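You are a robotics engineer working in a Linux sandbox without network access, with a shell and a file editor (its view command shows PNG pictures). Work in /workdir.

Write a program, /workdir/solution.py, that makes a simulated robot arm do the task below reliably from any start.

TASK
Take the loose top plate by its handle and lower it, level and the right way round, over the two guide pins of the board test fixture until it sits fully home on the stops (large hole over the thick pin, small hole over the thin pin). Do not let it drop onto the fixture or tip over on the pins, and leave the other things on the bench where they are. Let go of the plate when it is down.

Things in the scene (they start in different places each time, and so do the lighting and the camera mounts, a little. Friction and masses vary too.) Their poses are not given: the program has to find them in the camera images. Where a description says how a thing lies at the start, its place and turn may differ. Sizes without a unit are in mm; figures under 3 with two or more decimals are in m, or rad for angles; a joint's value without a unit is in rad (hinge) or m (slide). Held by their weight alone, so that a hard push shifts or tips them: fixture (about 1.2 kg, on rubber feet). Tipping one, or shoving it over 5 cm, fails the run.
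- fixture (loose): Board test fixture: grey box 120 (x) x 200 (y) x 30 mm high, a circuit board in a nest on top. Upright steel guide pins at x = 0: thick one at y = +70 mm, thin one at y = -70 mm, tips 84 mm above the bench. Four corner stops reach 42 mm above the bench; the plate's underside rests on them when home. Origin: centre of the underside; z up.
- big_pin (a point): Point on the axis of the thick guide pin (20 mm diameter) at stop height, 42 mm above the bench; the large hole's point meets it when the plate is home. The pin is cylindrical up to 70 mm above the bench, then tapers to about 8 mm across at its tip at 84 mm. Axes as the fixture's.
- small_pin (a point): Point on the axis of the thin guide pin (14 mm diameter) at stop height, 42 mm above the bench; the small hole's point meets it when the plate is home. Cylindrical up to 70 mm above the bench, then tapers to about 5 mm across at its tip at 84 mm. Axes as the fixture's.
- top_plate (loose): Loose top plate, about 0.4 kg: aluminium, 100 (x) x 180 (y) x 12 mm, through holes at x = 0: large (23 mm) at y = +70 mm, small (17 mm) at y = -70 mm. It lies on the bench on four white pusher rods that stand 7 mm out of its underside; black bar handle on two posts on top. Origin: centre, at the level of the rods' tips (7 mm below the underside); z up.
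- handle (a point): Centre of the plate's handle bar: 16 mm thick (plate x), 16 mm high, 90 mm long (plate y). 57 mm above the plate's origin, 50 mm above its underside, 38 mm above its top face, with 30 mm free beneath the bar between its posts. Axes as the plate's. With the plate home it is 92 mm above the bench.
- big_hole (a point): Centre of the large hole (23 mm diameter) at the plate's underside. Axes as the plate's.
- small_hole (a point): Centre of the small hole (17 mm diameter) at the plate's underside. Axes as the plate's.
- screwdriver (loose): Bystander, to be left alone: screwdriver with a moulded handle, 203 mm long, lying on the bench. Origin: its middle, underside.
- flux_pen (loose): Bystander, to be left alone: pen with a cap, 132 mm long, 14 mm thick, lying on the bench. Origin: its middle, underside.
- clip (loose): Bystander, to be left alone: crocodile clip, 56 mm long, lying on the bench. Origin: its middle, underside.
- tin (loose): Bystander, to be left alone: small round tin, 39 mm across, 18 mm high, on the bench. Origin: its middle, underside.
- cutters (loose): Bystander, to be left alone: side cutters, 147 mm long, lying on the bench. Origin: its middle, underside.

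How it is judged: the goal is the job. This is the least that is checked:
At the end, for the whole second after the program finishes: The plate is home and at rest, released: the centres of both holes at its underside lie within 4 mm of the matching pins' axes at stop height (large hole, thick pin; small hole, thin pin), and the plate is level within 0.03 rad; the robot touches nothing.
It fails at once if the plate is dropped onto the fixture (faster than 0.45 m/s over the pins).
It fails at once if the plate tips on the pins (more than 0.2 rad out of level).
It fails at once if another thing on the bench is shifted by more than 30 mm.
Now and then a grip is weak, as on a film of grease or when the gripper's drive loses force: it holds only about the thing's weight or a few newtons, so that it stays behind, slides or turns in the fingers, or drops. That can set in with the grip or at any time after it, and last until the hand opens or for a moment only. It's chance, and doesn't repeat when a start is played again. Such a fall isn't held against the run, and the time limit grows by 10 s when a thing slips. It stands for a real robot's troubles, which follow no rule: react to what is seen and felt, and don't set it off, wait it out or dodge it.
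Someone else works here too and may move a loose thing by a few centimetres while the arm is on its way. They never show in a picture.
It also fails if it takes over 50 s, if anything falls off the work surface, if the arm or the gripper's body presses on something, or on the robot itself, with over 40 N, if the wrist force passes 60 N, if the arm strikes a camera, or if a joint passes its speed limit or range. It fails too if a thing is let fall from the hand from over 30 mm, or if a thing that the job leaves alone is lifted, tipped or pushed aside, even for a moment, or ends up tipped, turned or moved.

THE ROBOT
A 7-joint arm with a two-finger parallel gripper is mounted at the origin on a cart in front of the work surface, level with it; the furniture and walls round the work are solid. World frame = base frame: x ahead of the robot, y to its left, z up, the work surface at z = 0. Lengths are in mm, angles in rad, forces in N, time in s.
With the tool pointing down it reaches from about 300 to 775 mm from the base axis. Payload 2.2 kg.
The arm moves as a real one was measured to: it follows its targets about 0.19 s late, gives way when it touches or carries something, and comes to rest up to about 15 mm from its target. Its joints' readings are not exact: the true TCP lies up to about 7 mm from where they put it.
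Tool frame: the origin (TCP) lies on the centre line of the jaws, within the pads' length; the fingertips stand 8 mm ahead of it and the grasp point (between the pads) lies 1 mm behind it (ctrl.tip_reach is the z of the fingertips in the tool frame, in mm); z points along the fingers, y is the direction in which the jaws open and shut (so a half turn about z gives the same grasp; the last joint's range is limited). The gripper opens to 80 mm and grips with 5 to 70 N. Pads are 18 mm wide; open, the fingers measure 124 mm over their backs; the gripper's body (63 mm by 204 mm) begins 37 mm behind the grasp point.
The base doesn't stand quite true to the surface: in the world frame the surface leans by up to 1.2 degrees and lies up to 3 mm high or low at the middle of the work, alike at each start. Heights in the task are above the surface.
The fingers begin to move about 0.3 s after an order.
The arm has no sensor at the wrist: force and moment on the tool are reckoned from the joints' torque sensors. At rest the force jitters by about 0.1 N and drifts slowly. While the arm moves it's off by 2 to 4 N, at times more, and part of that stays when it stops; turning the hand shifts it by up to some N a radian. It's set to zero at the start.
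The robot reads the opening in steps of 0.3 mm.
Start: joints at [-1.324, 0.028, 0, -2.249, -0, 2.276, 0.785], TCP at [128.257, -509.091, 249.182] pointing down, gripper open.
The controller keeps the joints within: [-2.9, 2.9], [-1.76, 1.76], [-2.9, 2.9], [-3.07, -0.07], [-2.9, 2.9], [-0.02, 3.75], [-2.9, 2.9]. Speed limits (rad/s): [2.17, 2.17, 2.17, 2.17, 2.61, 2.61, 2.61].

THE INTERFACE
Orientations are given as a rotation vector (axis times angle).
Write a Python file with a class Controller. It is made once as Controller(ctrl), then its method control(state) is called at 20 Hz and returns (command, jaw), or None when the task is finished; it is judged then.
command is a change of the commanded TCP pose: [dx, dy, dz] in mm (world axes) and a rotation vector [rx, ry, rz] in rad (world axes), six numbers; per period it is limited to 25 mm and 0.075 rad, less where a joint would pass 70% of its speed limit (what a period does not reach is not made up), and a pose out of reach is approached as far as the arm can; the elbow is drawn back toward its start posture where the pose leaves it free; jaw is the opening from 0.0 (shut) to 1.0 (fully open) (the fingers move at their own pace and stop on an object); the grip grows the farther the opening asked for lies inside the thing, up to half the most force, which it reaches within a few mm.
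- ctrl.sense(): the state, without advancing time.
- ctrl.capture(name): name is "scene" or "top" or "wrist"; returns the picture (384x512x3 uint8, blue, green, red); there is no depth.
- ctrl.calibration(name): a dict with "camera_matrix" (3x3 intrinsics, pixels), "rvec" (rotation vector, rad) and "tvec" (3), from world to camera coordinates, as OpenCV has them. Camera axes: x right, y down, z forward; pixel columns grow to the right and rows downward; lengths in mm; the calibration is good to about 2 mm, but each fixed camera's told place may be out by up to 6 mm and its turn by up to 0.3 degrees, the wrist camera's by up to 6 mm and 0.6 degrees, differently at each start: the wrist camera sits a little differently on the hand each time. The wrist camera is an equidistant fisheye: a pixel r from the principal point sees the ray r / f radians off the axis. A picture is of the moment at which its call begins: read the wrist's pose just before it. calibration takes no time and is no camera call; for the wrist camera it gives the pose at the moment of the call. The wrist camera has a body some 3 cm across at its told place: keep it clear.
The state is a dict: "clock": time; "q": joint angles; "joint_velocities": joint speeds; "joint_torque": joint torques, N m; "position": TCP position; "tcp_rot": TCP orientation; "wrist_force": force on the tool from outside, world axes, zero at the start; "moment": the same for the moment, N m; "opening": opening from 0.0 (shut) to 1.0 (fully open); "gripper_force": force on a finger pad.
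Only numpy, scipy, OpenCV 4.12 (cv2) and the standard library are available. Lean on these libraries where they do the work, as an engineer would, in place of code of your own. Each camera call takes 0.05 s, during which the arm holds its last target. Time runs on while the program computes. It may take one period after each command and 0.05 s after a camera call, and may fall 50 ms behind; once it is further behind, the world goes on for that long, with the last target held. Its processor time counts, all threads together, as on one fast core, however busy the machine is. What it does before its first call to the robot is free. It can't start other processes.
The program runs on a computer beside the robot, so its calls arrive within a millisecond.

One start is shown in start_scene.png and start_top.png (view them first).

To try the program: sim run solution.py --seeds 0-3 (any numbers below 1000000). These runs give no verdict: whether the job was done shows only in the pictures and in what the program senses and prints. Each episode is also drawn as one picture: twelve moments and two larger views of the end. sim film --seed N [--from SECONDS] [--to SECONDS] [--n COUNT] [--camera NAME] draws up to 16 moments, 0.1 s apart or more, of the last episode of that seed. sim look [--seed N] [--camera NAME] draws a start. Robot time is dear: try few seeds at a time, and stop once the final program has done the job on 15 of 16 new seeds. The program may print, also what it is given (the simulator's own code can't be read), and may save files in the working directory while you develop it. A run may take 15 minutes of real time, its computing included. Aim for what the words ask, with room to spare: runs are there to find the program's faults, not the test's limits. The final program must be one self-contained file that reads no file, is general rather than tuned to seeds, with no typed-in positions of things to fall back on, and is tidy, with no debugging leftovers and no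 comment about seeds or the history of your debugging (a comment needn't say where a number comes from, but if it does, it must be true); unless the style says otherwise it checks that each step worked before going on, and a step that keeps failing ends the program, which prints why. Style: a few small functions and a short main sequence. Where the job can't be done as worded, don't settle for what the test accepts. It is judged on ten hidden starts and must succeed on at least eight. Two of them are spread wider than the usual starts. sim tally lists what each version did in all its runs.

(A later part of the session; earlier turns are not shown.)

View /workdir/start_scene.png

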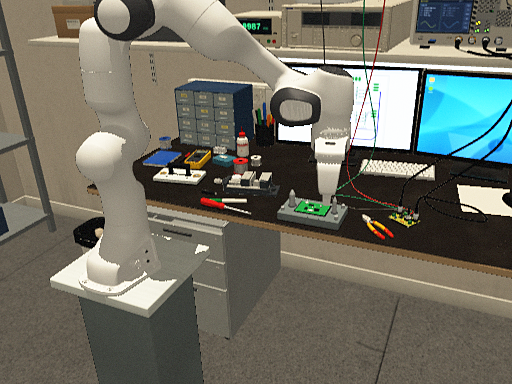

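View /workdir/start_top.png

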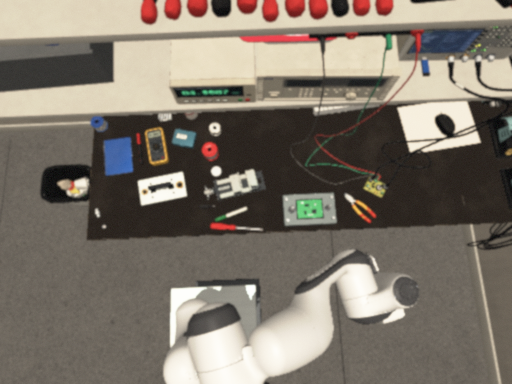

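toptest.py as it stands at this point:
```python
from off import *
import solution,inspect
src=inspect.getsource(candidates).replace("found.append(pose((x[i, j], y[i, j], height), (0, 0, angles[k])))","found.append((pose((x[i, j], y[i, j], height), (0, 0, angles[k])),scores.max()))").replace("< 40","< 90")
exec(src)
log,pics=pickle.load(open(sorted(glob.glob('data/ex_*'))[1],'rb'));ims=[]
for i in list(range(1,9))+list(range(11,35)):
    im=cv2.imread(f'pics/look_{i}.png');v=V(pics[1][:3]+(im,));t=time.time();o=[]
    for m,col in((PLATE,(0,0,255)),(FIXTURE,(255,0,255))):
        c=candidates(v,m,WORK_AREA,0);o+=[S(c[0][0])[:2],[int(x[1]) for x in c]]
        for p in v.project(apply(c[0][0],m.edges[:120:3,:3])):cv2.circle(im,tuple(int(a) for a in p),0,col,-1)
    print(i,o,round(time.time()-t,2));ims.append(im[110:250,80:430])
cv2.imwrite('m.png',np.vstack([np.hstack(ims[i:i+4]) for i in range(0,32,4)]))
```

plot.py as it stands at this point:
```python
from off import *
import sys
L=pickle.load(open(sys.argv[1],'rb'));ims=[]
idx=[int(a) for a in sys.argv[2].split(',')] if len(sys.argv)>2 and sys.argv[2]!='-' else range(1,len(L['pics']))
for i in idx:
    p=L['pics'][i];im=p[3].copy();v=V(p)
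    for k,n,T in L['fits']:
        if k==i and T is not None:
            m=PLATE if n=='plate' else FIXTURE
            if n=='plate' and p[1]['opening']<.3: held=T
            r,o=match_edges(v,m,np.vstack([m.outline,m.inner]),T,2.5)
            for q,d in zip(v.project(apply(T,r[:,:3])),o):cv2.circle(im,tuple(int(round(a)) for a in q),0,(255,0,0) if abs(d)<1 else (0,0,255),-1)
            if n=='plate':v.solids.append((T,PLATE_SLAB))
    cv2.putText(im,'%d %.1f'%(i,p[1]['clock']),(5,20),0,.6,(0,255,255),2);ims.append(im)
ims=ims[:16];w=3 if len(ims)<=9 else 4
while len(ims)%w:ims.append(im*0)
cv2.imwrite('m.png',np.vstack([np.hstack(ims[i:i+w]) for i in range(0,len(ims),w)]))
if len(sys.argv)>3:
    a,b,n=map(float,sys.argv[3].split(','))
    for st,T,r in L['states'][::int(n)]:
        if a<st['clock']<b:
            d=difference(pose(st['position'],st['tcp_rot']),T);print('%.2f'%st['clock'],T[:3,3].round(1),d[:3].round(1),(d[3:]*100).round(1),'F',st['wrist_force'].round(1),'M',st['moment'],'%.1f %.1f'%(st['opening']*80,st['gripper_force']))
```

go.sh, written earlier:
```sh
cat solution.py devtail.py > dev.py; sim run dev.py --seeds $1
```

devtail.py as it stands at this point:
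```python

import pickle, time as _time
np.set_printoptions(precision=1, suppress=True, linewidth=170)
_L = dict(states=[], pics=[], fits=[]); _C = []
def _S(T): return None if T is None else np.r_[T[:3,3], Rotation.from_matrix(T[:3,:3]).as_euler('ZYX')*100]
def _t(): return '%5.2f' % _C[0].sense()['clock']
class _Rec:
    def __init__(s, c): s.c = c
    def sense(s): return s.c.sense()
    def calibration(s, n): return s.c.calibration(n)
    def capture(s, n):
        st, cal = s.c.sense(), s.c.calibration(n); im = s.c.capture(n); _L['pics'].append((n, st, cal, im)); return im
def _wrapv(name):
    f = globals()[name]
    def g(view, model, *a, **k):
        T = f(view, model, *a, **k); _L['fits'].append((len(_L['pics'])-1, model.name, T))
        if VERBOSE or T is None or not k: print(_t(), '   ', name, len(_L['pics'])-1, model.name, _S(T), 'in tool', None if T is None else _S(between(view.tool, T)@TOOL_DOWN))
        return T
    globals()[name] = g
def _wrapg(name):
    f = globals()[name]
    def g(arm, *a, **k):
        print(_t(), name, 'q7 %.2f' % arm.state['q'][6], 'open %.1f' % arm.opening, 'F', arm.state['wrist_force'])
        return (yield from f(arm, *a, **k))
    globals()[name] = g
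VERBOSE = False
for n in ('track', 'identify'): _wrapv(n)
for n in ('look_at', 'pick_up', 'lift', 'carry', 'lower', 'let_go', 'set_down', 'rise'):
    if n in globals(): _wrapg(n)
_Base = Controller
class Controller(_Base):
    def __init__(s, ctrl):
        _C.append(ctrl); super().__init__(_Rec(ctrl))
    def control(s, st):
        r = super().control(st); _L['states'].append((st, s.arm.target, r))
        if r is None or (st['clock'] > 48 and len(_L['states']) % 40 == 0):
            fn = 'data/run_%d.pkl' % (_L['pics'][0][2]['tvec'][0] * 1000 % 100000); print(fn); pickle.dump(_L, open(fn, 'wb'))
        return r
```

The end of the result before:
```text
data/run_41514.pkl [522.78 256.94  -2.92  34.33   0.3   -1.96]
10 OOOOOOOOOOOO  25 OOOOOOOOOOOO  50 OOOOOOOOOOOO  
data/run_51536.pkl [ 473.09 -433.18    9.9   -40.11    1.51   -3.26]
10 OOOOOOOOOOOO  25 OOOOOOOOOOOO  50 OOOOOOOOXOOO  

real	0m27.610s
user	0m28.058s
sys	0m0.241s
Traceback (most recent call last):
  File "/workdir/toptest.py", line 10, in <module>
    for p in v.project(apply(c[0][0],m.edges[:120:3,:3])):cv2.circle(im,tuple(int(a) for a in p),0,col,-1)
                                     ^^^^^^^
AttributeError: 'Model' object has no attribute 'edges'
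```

```bash
cd /workdir; sed -i 's/m.edges/m.outline/' toptest.py; python3 toptest.py | cut -c1-60 | paste - -; sed -i "s/'lift', 'carry'/'lift', 'sight_fixture', 'recover'/; s/if VERBOSE or T is None or not k:/if T is None or not (model is PLATE and _C[0].sense()['opening'] < .3 and len(_L['pics']) % 4):/" devtail.py; sh go.sh 2-5
```

```text
1 [array([465., 175.]), [169, 98, 96], array([ 480., -425.])	2 [array([ 440., -305.]), [159, 93, 92], array([540., 285.])
3 [array([455., 200.]), [154, 88, 88], array([ 475., -340.])	4 [array([ 450., -335.]), [160, 106, 103], array([555., 165.
5 [array([430., 240.]), [173, 100, 95], array([ 515., -390.]	6 [array([ 510., -370.]), [180, 90, 89], array([430., 215.])
7 [array([500., 225.]), [162, 100, 93], array([ 540., -370.]	8 [array([ 495., -355.]), [166, 94, 93], array([525., 230.])
11 [array([430., 185.]), [166, 94, 90], array([ 535., -340.]	12 [array([ 525., -430.]), [169, 93, 88], array([570., 290.]
13 [array([505., 210.]), [162, 94, 93], array([ 520., -325.]	14 [array([475., 270.]), [146, 96, 91], array([ 445., -345.]
15 [array([ 540., -320.]), [180, 93, 89], array([495., 205.]	16 [array([ 450., -315.]), [146, 98, 87], array([515., 255.]
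17 [array([ 575., -345.]), [153, 106, 91], array([525., 180.	18 [array([495., 190.]), [162, 96, 89], array([ 495., -395.]
19 [array([ 505., -415.]), [179, 91, 88], array([465., 180.]	20 [array([480., 230.]), [166, 114, 96], array([ 550., -340.
21 [array([ 490., -305.]), [175, 90, 88], array([485., 185.]	22 [array([ 520., -345.]), [176, 82, 79], array([495., 215.]
23 [array([ 470., -315.]), [138, 86, 85], array([425., 290.]	24 [array([495., 300.]), [154, 92, 85], array([ 540., -395.]
25 [array([ 415., -270.]), [181, 96, 93], array([505., 280.]	26 [array([545., 255.]), [154, 102, 89], array([ 560., -320.
27 [array([ 530., -400.]), [159, 106, 95], array([540., 305.	28 [array([425., 250.]), [138, 90, 88], array([ 540., -350.]
29 [array([475., 355.]), [155, 90, 88], array([ 450., -385.]	30 [array([ 565., -315.]), [179, 90, 87], array([485., 260.]
31 [array([525., 245.]), [175, 99, 93], array([ 470., -285.]	32 [array([505., 300.]), [167, 92, 91], array([ 450., -410.]
33 [array([500., 235.]), [151, 89, 87], array([ 560., -385.]	34 [array([ 520., -335.]), [174, 98, 92], array([495., 320.]
seed 2: stopped at 50.00 s: out of time (50.0 s, 0.75 s of it while the program computed)
  peaks (forces smoothed over 0.04 s; joint_speed as a share of its limit): {'wrist_N': 7.94, 'joint_speed': 0.51}; upsets: ['top_plate was moved 19 mm at 3.7 s']
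  printed:
     0.05 look_at q7 0.79 open 80.1 F [0. 0. 0.]
     1.85     track 1 fixture [ 446.9 -356.1    5.6  279.1   -0.3    2.4] in tool [ -2.3  -2.1 183.1 159.3  -0.8   2.8]
     1.85     identify 1 fixture [ 446.9 -356.1    5.6  -35.     0.3   -2.4] in tool [  -2.3   -2.1  183.1 -154.9    0.8   -2.8]
     1.85 look_at q7 2.05 open 80.1 F [-1.  -1.9 -0.5]
     4.35     track 2 plate [ 457.   178.5   -2.2 -172.2   -0.8    0.4] in tool [ 16.9   9.3 192.2 151.9   2.7  -0.4]
     4.35     identify 2 plate [ 457.   178.5   -2.2 -172.2   -0.8    0.4] in tool [ 16.9   9.3 192.2 151.9   2.7  -0.4]
     4.35 pick_up q7 1.38 open 80.1 F [0.3 2.3 0.4]
     5.55     track 3 plate [ 457.   178.3   -3.1 -172.1   -2.8    0.3] in tool [  1.4  -1.1  98.3 158.1   2.4   1.2]
     7.30     track 4 plate [ 456.9  178.6   -3.6 -172.    -2.5    0.8] in tool [ -1.9  -0.5  54.4 157.3  -1.    0.1]
     8.45 lift q7 1.45 open 15.7 F [-1.3  1.5  1.7]
     9.80 rise q7 1.40 open 15.7 F [-0.2  1.9 -4.3]
    10.75 sight_fixture q7 1.37 open 15.7 F [ 0.3  0.7 -4.9]
    14.50     track 6 fixture [ 450.1 -363.4    5.5  -34.8    0.1   -2.3] in tool [  8.4 -82.7 157.8 156.5   0.3  -0.1]
    14.50 lower q7 -1.09 open 15.7 F [-2.4  2.8 -5.2]
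    17.30     track 7 plate [ 449.9 -360.4   93.5  -34.8   -0.4   -1.6] in tool [ -1.6   1.4  54.4 156.6  -0.2   0.4]
    18.30     track 11 plate [ 449.8 -361.2   75.3  -34.9    0.1   -1.9] in tool [ -1.6   1.4  54.3 156.6  -0.6   0.1]
    19.45     track 14 plate None in tool None
    Starting over: the plate is not seen in the hand
    19.45 recover q7 -1.10 open 15.7 F [-3.2  3.4 -4.2]
    19.45 rise q7 -1.10 open 15.7 F [-3.2  3.4 -4.2]
    25.30 let_go q7 1.45 open 15.7 F [-0.4  2.1 -3.3]
    27.10 look_at q7 1.41 open 80.1 F [-0.5  1.5 -0.1]
    27.85     track 15 plate [ 457.7  177.    -1.9 -171.3   -1.8    0.6] in tool [ -3.2   1.4 189.  156.4   1.2  -0.1]
    27.85     identify 15 plate [ 457.7  177.    -1.9 -171.3   -1.8    0.6] in tool [ -3.2   1.4 189.  156.4   1.2  -0.1]
    27.85 pick_up q7 1.32 open 80.1 F [-0.   2.4  1. ]
    29.25     track 16 plate [ 457.6  177.5   -2.8 -171.3   -2.6    0.5] in tool [  4.1  -0.5 102.3 157.9   1.4   1.2]
    31.00     track 17 plate [ 457.3  178.    -3.6 -171.2   -2.9    0.9] in tool [ -2.3   0.4  54.2 157.1   0.1   0.4]
    32.15 lift q7 1.36 open 15.7 F [-1.1  1.9 -0.3]
    33.45 rise q7 1.36 open 15.7 F [-0.7  1.5 -6.1]
    34.35 sight_fixture q7 1.36 open 15.7 F [-0.5  2.2 -5.1]
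    38.10     track 19 plate [ 529.9 -406.8  108.7  -34.9    0.9   -2.1] in tool [ -2.4   1.6  54.2 157.4  -0.4  -0.3]
    38.10     track 19 fixture [ 450.  -363.3    5.2  -34.8    0.3   -2.7] in tool [ 13.2 -87.9 157.8 157.3   0.1  -0.9]
    38.10 lower q7 -1.11 open 15.7 F [-2.3  2.4 -4.7]
    41.75     track 23 plate [ 449.8 -360.6   81.   -34.7   -0.    -2.3] in tool [ -2.4   1.7  54.3 157.3  -0.1   0.2]
    42.80     track 26 plate None in tool None
    Starting over: the plate is not seen in the hand
    42.80 recover q7 -1.10 open 15.7 F [-1.4  2.1 -3.2]
    42.80 rise q7 -1.10 open 15.7 F [-1.4  2.1 -3.2]
    data/run_50015.pkl
    48.65 let_go q7 1.45 open 15.7 F [-0.6  0.4 -0.8]
seed 3: ran (29.15 s)
  peaks (forces smoothed over 0.04 s; joint_speed as a share of its limit): {'wrist_N': 5.24, 'joint_speed': 0.49}; upsets: ['top_plate was moved 25 mm at 1.3 s']
  printed:
     0.05 look_at q7 0.79 open 80.1 F [0. 0. 0.]
     4.00     track 1 fixture [533.5 159.3   0.2   4.7   0.9  -2.8] in tool [  5.5   8.1 188.4 168.1  -1.4  -3.3]
     4.00     identify 1 fixture [533.5 159.3   0.2   4.7   0.9  -2.8] in tool [  5.5   8.1 188.4 168.1  -1.4  -3.3]
     4.00 look_at q7 -0.57 open 80.1 F [-2.5 -2.  -1.6]
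     7.00     track 2 plate [ 419.3 -328.7    9.5   94.2    1.8   -1. ] in tool [ -24.9   -4.9  178.4 -144.    -1.     0.2]
     7.00     identify 2 plate [ 419.3 -328.7    9.5   94.2    1.8   -1. ] in tool [ -24.9   -4.9  178.4 -144.    -1.     0.2]
     7.00 pick_up q7 0.58 open 80.1 F [-2.1 -0.5 -1.7]
    12.05     track 3 plate [ 418.4 -325.1    8.2   94.2    2.1   -1.1] in tool [  1.6   2.5 104.2 158.4  -0.5   0.6]
    13.80     track 4 plate [ 418.5 -324.6    8.    94.4    1.9   -1.2] in tool [  2.1   0.9  54.3 156.9   0.5  -0.2]
    14.95 lift q7 -2.32 open 15.7 F [-2.3 -2.6 -2.2]
    16.30 rise q7 -2.32 open 15.7 F [-1.8 -3.9 -5.1]
    17.15 sight_fixture q7 -2.34 open 15.7 F [-0.9 -3.3 -5. ]
    20.10     track 6 fixture [534.1 159.3   0.1   4.6   0.2  -2.1] in tool [ 27.6  91.8 160.8 156.8   0.1   1.5]
    20.10 lower q7 -0.47 open 15.7 F [-3.1 -2.  -4.5]
    22.95     track 7 plate [537.  162.2  89.2   3.4   0.2  -2.9] in tool [  2.3   1.5  54.6 157.2   0.2   0.4]
    23.95     track 11 plate [529.2 159.1  80.9   4.4   1.4  -3.1] in tool [  2.4   1.5  54.5 157.2   0.3   0.5]
    24.95     track 15 plate [532.7 160.5  57.4   4.7   0.1  -2.5] in tool [  2.4   1.5  54.6 157.2   0.3   0.4]
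    26.00     track 19 plate [533.5 160.2  37.6   4.8  -4.3  -2.7] in tool [  2.3   2.2  51.9 157.1   4.5  -0.1]
    26.00 let_go q7 -0.48 open 15.7 F [-2.8 -3.3  1.3]
    27.85     track 20 plate [532.7 160.   35.5   4.6  -0.3  -2.1] in tool [  2.7  -5.1  96.2 157.   -0.6   0.7]
    The plate is home.
    data/run_28850.pkl
seed 4: ran (23.6 s, 0.05 s of it while the program computed)
  peaks (forces smoothed over 0.04 s; joint_speed as a share of its limit): {'wrist_N': 5.85, 'joint_speed': 0.47}
  printed:
     0.05 look_at q7 0.79 open 80.1 F [0. 0. 0.]
     1.80     track 1 fixture [ 502.9 -423.1    2.1  279.3    0.6    2. ] in tool [  1.8  -9.  184.1 159.5   0.4   2.3]
     1.80     identify 1 fixture [ 502.9 -423.1    2.1  -34.9   -0.6   -2. ] in tool [   1.8   -9.   184.1 -154.6   -0.4   -2.3]
     1.80 look_at q7 2.01 open 80.1 F [1.6 2.2 0.2]
     5.65     track 2 plate [472.2 221.2  -7.2 -47.   -0.5  -1.6] in tool [  0.7   8.3 195.3 149.6   1.4  -3.7]
     5.65     identify 2 plate [472.2 221.2  -7.2 -47.   -0.5  -1.6] in tool [  0.7   8.3 195.3 149.6   1.4  -3.7]
     5.65 pick_up q7 0.23 open 80.1 F [8.7 2.2 0.1]
     6.95     track 3 plate [472.  221.1  -8.1 -46.9  -1.3  -1.8] in tool [  3.3   1.5  99.3 158.2   1.8   0.6]
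     8.30     track 4 plate [472.  221.3  -8.4 -46.9  -1.4  -1.7] in tool [  0.2  -0.5  54.3 157.2  -0.1   0.2]
     9.45 lift q7 0.26 open 15.7 F [7.5 1.4 3.3]
    10.85 rise q7 0.21 open 15.7 F [ 8.7  2.4 -5.5]
    11.80 sight_fixture q7 0.18 open 15.7 F [ 9.5  3.  -3.9]
    14.50     track 6 fixture [ 505.7 -421.8    2.3  -34.9   -0.1   -3. ] in tool [ 20.8  93.1 158.5 156.1  -0.9   0. ]
    14.50 lower q7 -1.28 open 15.7 F [ 9.1  2.9 -5. ]
    17.35     track 7 plate [ 507.7 -420.6   89.8  -34.9   -0.    -3.1] in tool [  0.2   0.6  54.4 156.5  -0.7   1.2]
    18.35     track 11 plate [ 503.1 -417.1   82.5  -34.9    0.8   -2.8] in tool [  0.1   0.6  54.4 156.5  -0.7   1.1]
    19.35     track 15 plate [ 505.1 -419.    58.7  -34.8   -0.1   -3.3] in tool [  0.1   0.6  54.4 156.5  -0.8   1. ]
    20.40     track 19 plate [ 506.1 -419.2   40.1  -34.5   -4.8   -3.2] in tool [  0.5   1.5  51.9 156.5   3.5   1.3]
    20.40 let_go q7 -1.11 open 15.7 F [8.6 4.1 0.5]
    22.30     track 20 plate [ 505.1 -419.3   37.8  -34.6   -1.    -2.5] in tool [  4.8  -5.5  95.9 156.3  -1.2   2.2]
    The plate is home.
    data/run_62573.pkl
seed 5: ran (29.15 s)
  peaks (forces smoothed over 0.04 s; joint_speed as a share of its limit): {'wrist_N': 6.38, 'joint_speed': 0.48}
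  printed:
     0.05 look_at q7 0.79 open 80.1 F [0. 0. 0.]
     3.65     track 1 fixture [442.6 212.3  -5.1 294.7   0.1   1.7] in tool [   9.3   11.4  194.5 -157.    -0.     2.7]
     3.65     identify 1 fixture [442.6 212.3  -5.1 -19.5  -0.1  -1.7] in tool [  9.3  11.4 194.5 157.2   0.   -2.7]
     3.65 look_at q7 -0.16 open 80.1 F [ 1.  -7.4  0.1]
     6.20     track 2 plate [ 495.1 -399.2    4.6  166.6    2.6    0.9] in tool [   4.4   17.2  181.6 -146.8   -1.9    0.3]
     6.20     identify 2 plate [ 495.1 -399.2    4.6  166.6    2.6    0.9] in tool [   4.4   17.2  181.6 -146.8   -1.9    0.3]
     6.20 pick_up q7 -0.12 open 80.1 F [-1.8 -5.4  0.4]
    10.80     track 3 plate [ 484.7 -393.9    2.8  166.7    2.2    1. ] in tool [  8.3   2.6 101.6 159.1  -1.4   0.6]
    12.55     track 4 plate [ 484.6 -393.6    2.2  166.6    2.     1.4] in tool [  2.    1.3  53.9 157.1   0.    0.6]
    13.70 lift q7 -2.80 open 15.7 F [ 3.2 -3.4  1.3]
    15.05 rise q7 -2.80 open 15.7 F [ 4.1 -3.7 -4.9]
    15.95 sight_fixture q7 -2.84 open 15.7 F [ 4.2 -3.3 -5.1]
    20.10     track 6 fixture [443.3 212.7  -6.5 -19.    0.7  -2.5] in tool [ 28.4 -86.5 159.5 156.   -1.2   0.4]
    20.10 lower q7 -0.15 open 15.7 F [ 1.5 -8.1 -4.7]
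    22.95     track 7 plate [444.  214.8  81.3 -19.7   0.7  -2.8] in tool [  1.7   2.6  53.5 157.5   0.3   0.5]
    23.95     track 11 plate [442.1 213.5  69.  -19.    0.7  -2.5] in tool [  1.8   2.6  53.5 157.5   0.2   0.6]
    24.95     track 15 plate [441.4 213.1  45.1 -18.9   0.8  -2.2] in tool [  1.7   2.7  53.5 157.4   0.3   0.7]
    26.00     track 19 plate [442.9 213.7  29.2 -19.3  -0.2  -1.3] in tool [  1.9   2.9  53.5 157.8   0.6   1.1]
    26.00 let_go q7 -0.09 open 15.7 F [-2.1 -8.5  4.1]
    27.85     track 20 plate [443.6 213.8  29.9 -19.4  -1.2  -1.9] in tool [ -0.3  -2.4  92.2 157.9   0.9   0.5]
    The plate is home.
    data/run_51378.pkl
seed 2 drawn, picture: /workdir/pics/film_10_2.png
seed 3 drawn, picture: /workdir/pics/film_10_3.png
seed 4 drawn, picture: /workdir/pics/film_10_4.png
seed 5 drawn, picture: /workdir/pics/film_10_5.png
4 run
```

```bash
cd /workdir; python3 plot.py data/run_50015.pkl 6,11,12,13,14,26 14.5,19.5,3; cp m.png m0.png; python3 plot.py data/run_62573.pkl 6,11,17,18,19,20 14.5,21,3; python3 -c "
import cv2,numpy as np;cv2.imwrite('m.png',np.vstack([cv2.imread('m0.png'),cv2.imread('m.png')]))"
```

View /workdir/m.png

```text
14.65 [ 515.7 -395.2  163.8] [ 8.6 -4.8 -0.6] [ 0.5  0.3 -0.1] F [-1.7  3.  -4.5] M [-0.17 -0.01  0.18] 15.7 34.9
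14.80 [ 501.4 -387.4  161.5] [ 22.  -13.2   1.3] [ 0.6  0.4 -0.2] F [-2.   2.5 -5. ] M [-0.17 -0.08  0.13] 15.7 34.9
14.95 [ 483.7 -377.5  158.7] [ 33.5 -19.9   0.6] [ 1.3  1.4 -0.2] F [-1.2  2.  -4.9] M [-0.16 -0.1   0.1 ] 15.7 34.9
15.10 [ 466.8 -367.8  156.1] [ 36.8 -22.4  -0.8] [ 1.8  1.8 -0.3] F [-3.1  2.3 -4.9] M [-0.19 -0.16  0.08] 15.7 34.9
15.25 [ 454.7 -360.8  154.2] [ 31.2 -19.7  -1.3] [ 2.   1.7 -0.4] F [-1.3  1.8 -5.3] M [-0.13  0.01  0.1 ] 15.7 34.9
15.40 [ 450.4 -358.3  153.5] [ 18.3 -11.8  -1.3] [ 2.2  1.3 -0.4] F [-1.6  1.5 -3.5] M [-0.14 -0.03  0.07] 15.7 34.9
15.55 [ 450.3 -358.3  150.5] [ 6.1 -3.3  2.4] [ 2.3  0.9 -0.4] F [-3.8  2.9 -3.6] M [-0.15 -0.06  0.08] 15.7 34.9
15.70 [ 450.3 -358.4  147.5] [1.3 1.1 6.2] [ 2.1  0.5 -0.4] F [-2.8  1.6 -4.3] M [-0.09 -0.01  0.02] 15.7 34.9
15.85 [ 450.3 -358.4  147.5] [0.  2.7 4.1] [ 1.9  0.1 -0.3] F [-3.4  3.  -4.5] M [-0.17 -0.08  0.1 ] 15.7 34.9
16.00 [ 450.3 -358.4  147.5] [-0.8  3.2  2.5] [ 1.7 -0.  -0.2] F [-3.3  2.8 -3.4] M [-0.2  -0.16  0.09] 15.7 34.9
16.15 [ 450.3 -358.4  147.5] [-1.   2.8  2.2] [ 1.5 -0.1 -0. ] F [-3.3  2.8 -3.6] M [-0.19 -0.14  0.09] 15.7 34.9
16.30 [ 450.3 -358.4  147.5] [-1.   1.8  2.4] [ 1.  -0.2  0.3] F [-2.3  2.4 -4. ] M [-0.16 -0.07  0.1 ] 15.7 34.9
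16.45 [ 450.3 -358.4  147.5] [-1.1  0.9  2.3] [ 0.4 -0.2  0.8] F [-2.2  3.  -4.7] M [-0.16 -0.01  0.15] 15.7 34.9
16.60 [ 450.3 -358.4  147.5] [-1.3  0.5  2.1] [ 0.1 -0.2  1.1] F [-2.5  2.9 -4.4] M [-0.15 -0.06  0.14] 15.7 34.9
16.75 [ 450.3 -358.4  147.5] [-1.5  0.4  2. ] [-0.  -0.1  1.2] F [-2.4  2.5 -4.7] M [-0.12 -0.03  0.11] 15.7 34.9
16.90 [ 450.3 -358.4  147.5] [-1.4  0.5  1.9] [-0.1 -0.1  0.9] F [-2.6  2.2 -4.4] M [-0.11 -0.05  0.07] 15.7 34.9
17.05 [ 450.3 -358.4  147.5] [-1.2  0.8  1.6] [-0.1 -0.1  0.5] F [-2.6  2.  -5.1] M [-0.07 -0.01  0.06] 15.7 34.9
17.20 [ 450.3 -358.4  147.5] [-1.1  1.   0.7] [-0.1 -0.   0.1] F [-3.   2.3 -5.3] M [-0.08 -0.01  0.07] 15.7 34.9
17.40 [ 450.3 -358.5  144.5] [-1.1  1.2  2.5] [-0.   0.  -0.1] F [-3.1  2.3 -5.2] M [-0.09 -0.02  0.06] 15.7 34.9
17.60 [ 450.2 -358.6  140. ] [-1.   1.   5.4] [-0.1 -0.  -0.2] F [-2.7  1.8 -4.7] M [-0.08 -0.03  0.05] 15.7 34.9
17.75 [ 450.2 -358.6  135.5] [-1.   0.9  6.8] [-0.1 -0.  -0.2] F [-2.6  2.5 -5. ] M [-0.09 -0.01  0.1 ] 15.7 34.9
17.95 [ 450.2 -358.7  131. ] [-1.   0.8  5.8] [-0.1  0.  -0.1] F [-3.3  1.8 -4.7] M [-0.08 -0.07  0.04] 15.7 34.9
18.15 [ 450.1 -358.8  126.5] [-0.9  0.8  5.3] [-0.1  0.  -0.1] F [-2.5  2.5 -3.9] M [-0.14 -0.1   0.09] 15.7 34.9
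18.35 [ 450.1 -358.9  122. ] [-0.8  0.8  5.2] [-0.1  0.  -0.1] F [-2.6  3.2 -3.3] M [-0.19 -0.15  0.15] 15.7 34.9
18.50 [ 450.  -359.   117.5] [-0.8  0.8  6.2] [-0.1  0.  -0.1] F [-3.2  3.2 -3.8] M [-0.17 -0.12  0.12] 15.7 34.9
18.70 [ 450.  -359.1  113. ] [-0.9  0.8  5.9] [-0.1  0.1 -0.1] F [-2.8  2.1 -3.9] M [-0.12 -0.1   0.06] 15.7 34.9
18.90 [ 450.  -359.2  108.5] [-1.   0.8  5.6] [-0.1  0.1 -0.1] F [-2.9  3.3 -4.4] M [-0.15 -0.08  0.14] 15.7 34.9
14.65 [ 421.5 -409.   160.3] [-7.   7.3  0.2] [ 0.6 -0.4  0.1] F [ 9.1  3.7 -4.1] M [ 0.55 -1.33  0.61] 15.7 35.0
14.80 [ 437.8 -411.4  158.4] [-18.8  11.    2.3] [ 1.  -0.8  0.7] F [ 8.5  2.5 -4.3] M [ 0.39 -1.22  0.56] 15.7 35.0
14.95 [ 458.9 -413.8  156. ] [-30.3  11.7   4.9] [ 1.4 -1.2  1.5] F [ 8.3  2.  -5.8] M [ 0.4  -1.16  0.56] 15.7 35.0
15.10 [ 480.2 -415.5  153.7] [-34.9  10.6   6.5] [ 1.5 -1.6  1.7] F [ 8.2  2.  -5.1] M [ 0.35 -1.15  0.54] 15.7 35.0
15.25 [ 497.1 -416.4  151.8] [-30.2   9.3   5.8] [ 1.6 -1.7  1.5] F [ 9.   2.9 -6. ] M [ 0.54 -1.24  0.58] 15.7 35.0
15.40 [ 505.7 -416.7  150.9] [-17.9   7.8   3. ] [ 1.6 -1.7  1.2] F [ 7.5  3.4 -4.1] M [ 0.51 -1.05  0.47] 15.7 35.0
15.55 [ 506.2 -416.7  149.3] [-3.6  5.8  0.8] [ 1.3 -1.3  1.1] F [10.   2.1 -4.6] M [ 0.34 -1.44  0.58] 15.7 35.0
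15.70 [ 506.2 -416.8  145.2] [2.6 3.4 2.2] [ 0.9 -0.9  0.9] F [ 8.8  3.3 -4. ] M [ 0.5  -1.26  0.55] 15.7 35.0
15.85 [ 506.2 -416.8  144.8] [2.4 1.  0. ] [ 0.8 -0.6  0.6] F [ 8.2  3.1 -3.2] M [ 0.42 -1.21  0.54] 15.7 35.0
16.00 [ 506.2 -416.8  144.8] [ 0.8 -0.4 -2. ] [ 0.9 -0.2  0.4] F [ 8.6  3.4 -5. ] M [ 0.58 -1.26  0.58] 15.7 35.0
16.15 [ 506.2 -416.8  144.8] [ 0.5 -0.9 -2.1] [ 0.8 -0.1  0.3] F [ 8.2  3.2 -4.3] M [ 0.51 -1.2   0.54] 15.7 35.0
16.30 [ 506.2 -416.8  144.8] [ 1.  -0.9 -1.9] [ 0.6 -0.   0.2] F [ 7.7  2.6 -5.3] M [ 0.49 -1.11  0.49] 15.7 35.0
16.45 [ 506.2 -416.8  144.8] [ 1.3 -0.7 -1.9] [0.4 0.1 0.1] F [ 7.8  2.9 -4.7] M [ 0.49 -1.14  0.51] 15.7 35.0
16.60 [ 506.2 -416.8  144.8] [ 1.4 -0.6 -2.1] [0.2 0.3 0. ] F [ 8.4  3.2 -4.7] M [ 0.54 -1.24  0.55] 15.7 35.0
16.75 [ 506.2 -416.8  144.8] [ 1.2 -0.7 -2.3] [ 0.2  0.4 -0. ] F [ 8.3  3.1 -4.6] M [ 0.54 -1.21  0.55] 15.7 35.0
16.90 [ 506.2 -416.8  144.8] [ 1.  -0.9 -2.5] [ 0.2  0.4 -0.1] F [ 8.   2.7 -4.9] M [ 0.5  -1.19  0.53] 15.7 35.0
17.05 [ 506.2 -416.8  144.8] [ 0.8 -1.1 -2.4] [ 0.2  0.4 -0.1] F [ 7.9  3.  -4.9] M [ 0.54 -1.15  0.51] 15.7 35.0
17.20 [ 506.2 -416.8  144.8] [ 1.  -1.3 -1.5] [ 0.2  0.3 -0.1] F [ 7.9  2.5 -4.7] M [ 0.44 -1.16  0.51] 15.7 35.0
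17.40 [ 506.2 -416.9  143.3] [ 1.6 -1.4  1.8] [ 0.  0. -0.] F [ 8.9  3.1 -4.9] M [ 0.54 -1.29  0.59] 15.7 35.0
17.55 [ 506.2 -417.   138.8] [ 1.9 -1.3  6.9] [ 0.  -0.1 -0. ] F [ 9.4  3.3 -5. ] M [ 0.58 -1.37  0.61] 15.7 35.0
17.75 [ 506.1 -417.1  134.3] [ 1.4 -0.7 10.6] [ 0.2  0.1 -0. ] F [ 9.8  3.3 -4.9] M [ 0.59 -1.44  0.64] 15.7 35.0
17.95 [ 506.1 -417.3  129.8] [-0.7  0.9 12.4] [ 0.6  0.5 -0.1] F [ 9.4  3.5 -4.6] M [ 0.58 -1.38  0.61] 15.7 35.0
18.15 [ 506.  -417.4  125.3] [-2.5  2.3 14.1] [ 0.8  0.8 -0.1] F [ 9.8  2.4 -4.2] M [ 0.39 -1.47  0.61] 15.7 35.0
18.30 [ 506.  -417.5  120.8] [-2.7  2.5 16. ] [ 0.7  0.7 -0.1] F [ 9.4  1.7 -4.9] M [ 0.33 -1.41  0.59] 15.7 35.0
18.50 [ 506.  -417.6  116.3] [-2.3  2.1 15.5] [ 0.5  0.5 -0. ] F [ 8.9  2.5 -4.5] M [ 0.42 -1.34  0.58] 15.7 35.0
18.70 [ 505.9 -417.8  111.8] [-1.8  1.7 14.8] [ 0.3  0.3 -0. ] F [ 7.8  2.6 -4.9] M [ 0.45 -1.16  0.51] 15.7 35.0
18.90 [ 505.9 -417.9  107.3] [-1.6  1.5 14.5] [ 0.1  0.2 -0. ] F [ 9.   2.2 -3.6] M [ 0.36 -1.4   0.55] 15.7 35.0
19.05 [ 505.8 -418.   102.8] [-1.   1.6 16. ] [ 0.  0. -0.] F [ 9.2  2.3 -3.8] M [ 0.38 -1.39  0.58] 15.7 35.0
19.25 [ 505.8 -418.2   98.3] [-1.   1.7 15.8] [-0.   0.   0.1] F [ 9.2  3.2 -4.5] M [ 0.53 -1.41  0.61] 15.7 35.0
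19.45 [ 505.8 -418.3   93.8] [-1.   1.6 15.5] [-0.1 -0.   0.1] F [ 9.5  3.  -4. ] M [ 0.45 -1.47  0.62] 15.7 35.0
19.65 [ 505.7 -418.4   89.3] [-1.   1.7 15.4] [-0.1 -0.1  0.1] F [ 9.7  4.  -4.3] M [ 0.62 -1.49  0.64] 15.7 35.0
19.80 [ 505.7 -418.5   84.8] [-1.   1.9 16.5] [-0.2 -0.1  0.1] F [ 9.1  3.5 -4.1] M [ 0.53 -1.42  0.59] 15.7 35.0
20.00 [ 505.6 -418.7   80.3] [-1.   2.  16.4] [-0.2 -0.2  0.1] F [ 9.7  3.5 -4.5] M [ 0.56 -1.51  0.62] 15.7 35.0
20.20 [ 505.6 -418.8   75.8] [-1.   2.1 16.3] [-0.3 -0.3  0.1] F [ 9.6  2.6 -2.8] M [ 0.5  -1.51  0.61] 15.7 35.0
20.35 [ 505.6 -418.8   74.3] [-0.9  2.  17.5] [-0.3 -0.3  0.1] F [8.6 4.1 0.5] M [ 0.8  -1.29  0.63] 15.7 35.0
20.55 [ 505.6 -418.8   74.3] [-0.9  2.1 17.5] [-0.2 -0.4  0.1] F [8.6 4.3 1.6] M [ 0.84 -1.26  0.63] 15.7 35.0
20.70 [ 505.6 -418.8   74.3] [-0.9  2.1 17.5] [-0.2 -0.4  0.1] F [8.4 4.6 2. ] M [ 0.88 -1.22  0.63] 15.7 35.0
20.85 [ 505.6 -418.8   74.3] [-1.   1.2 17.7] [-0.5 -0.4  0. ] F [8.9 3.1 1.1] M [ 0.43 -1.29  0.59] 26.4 0.0
```

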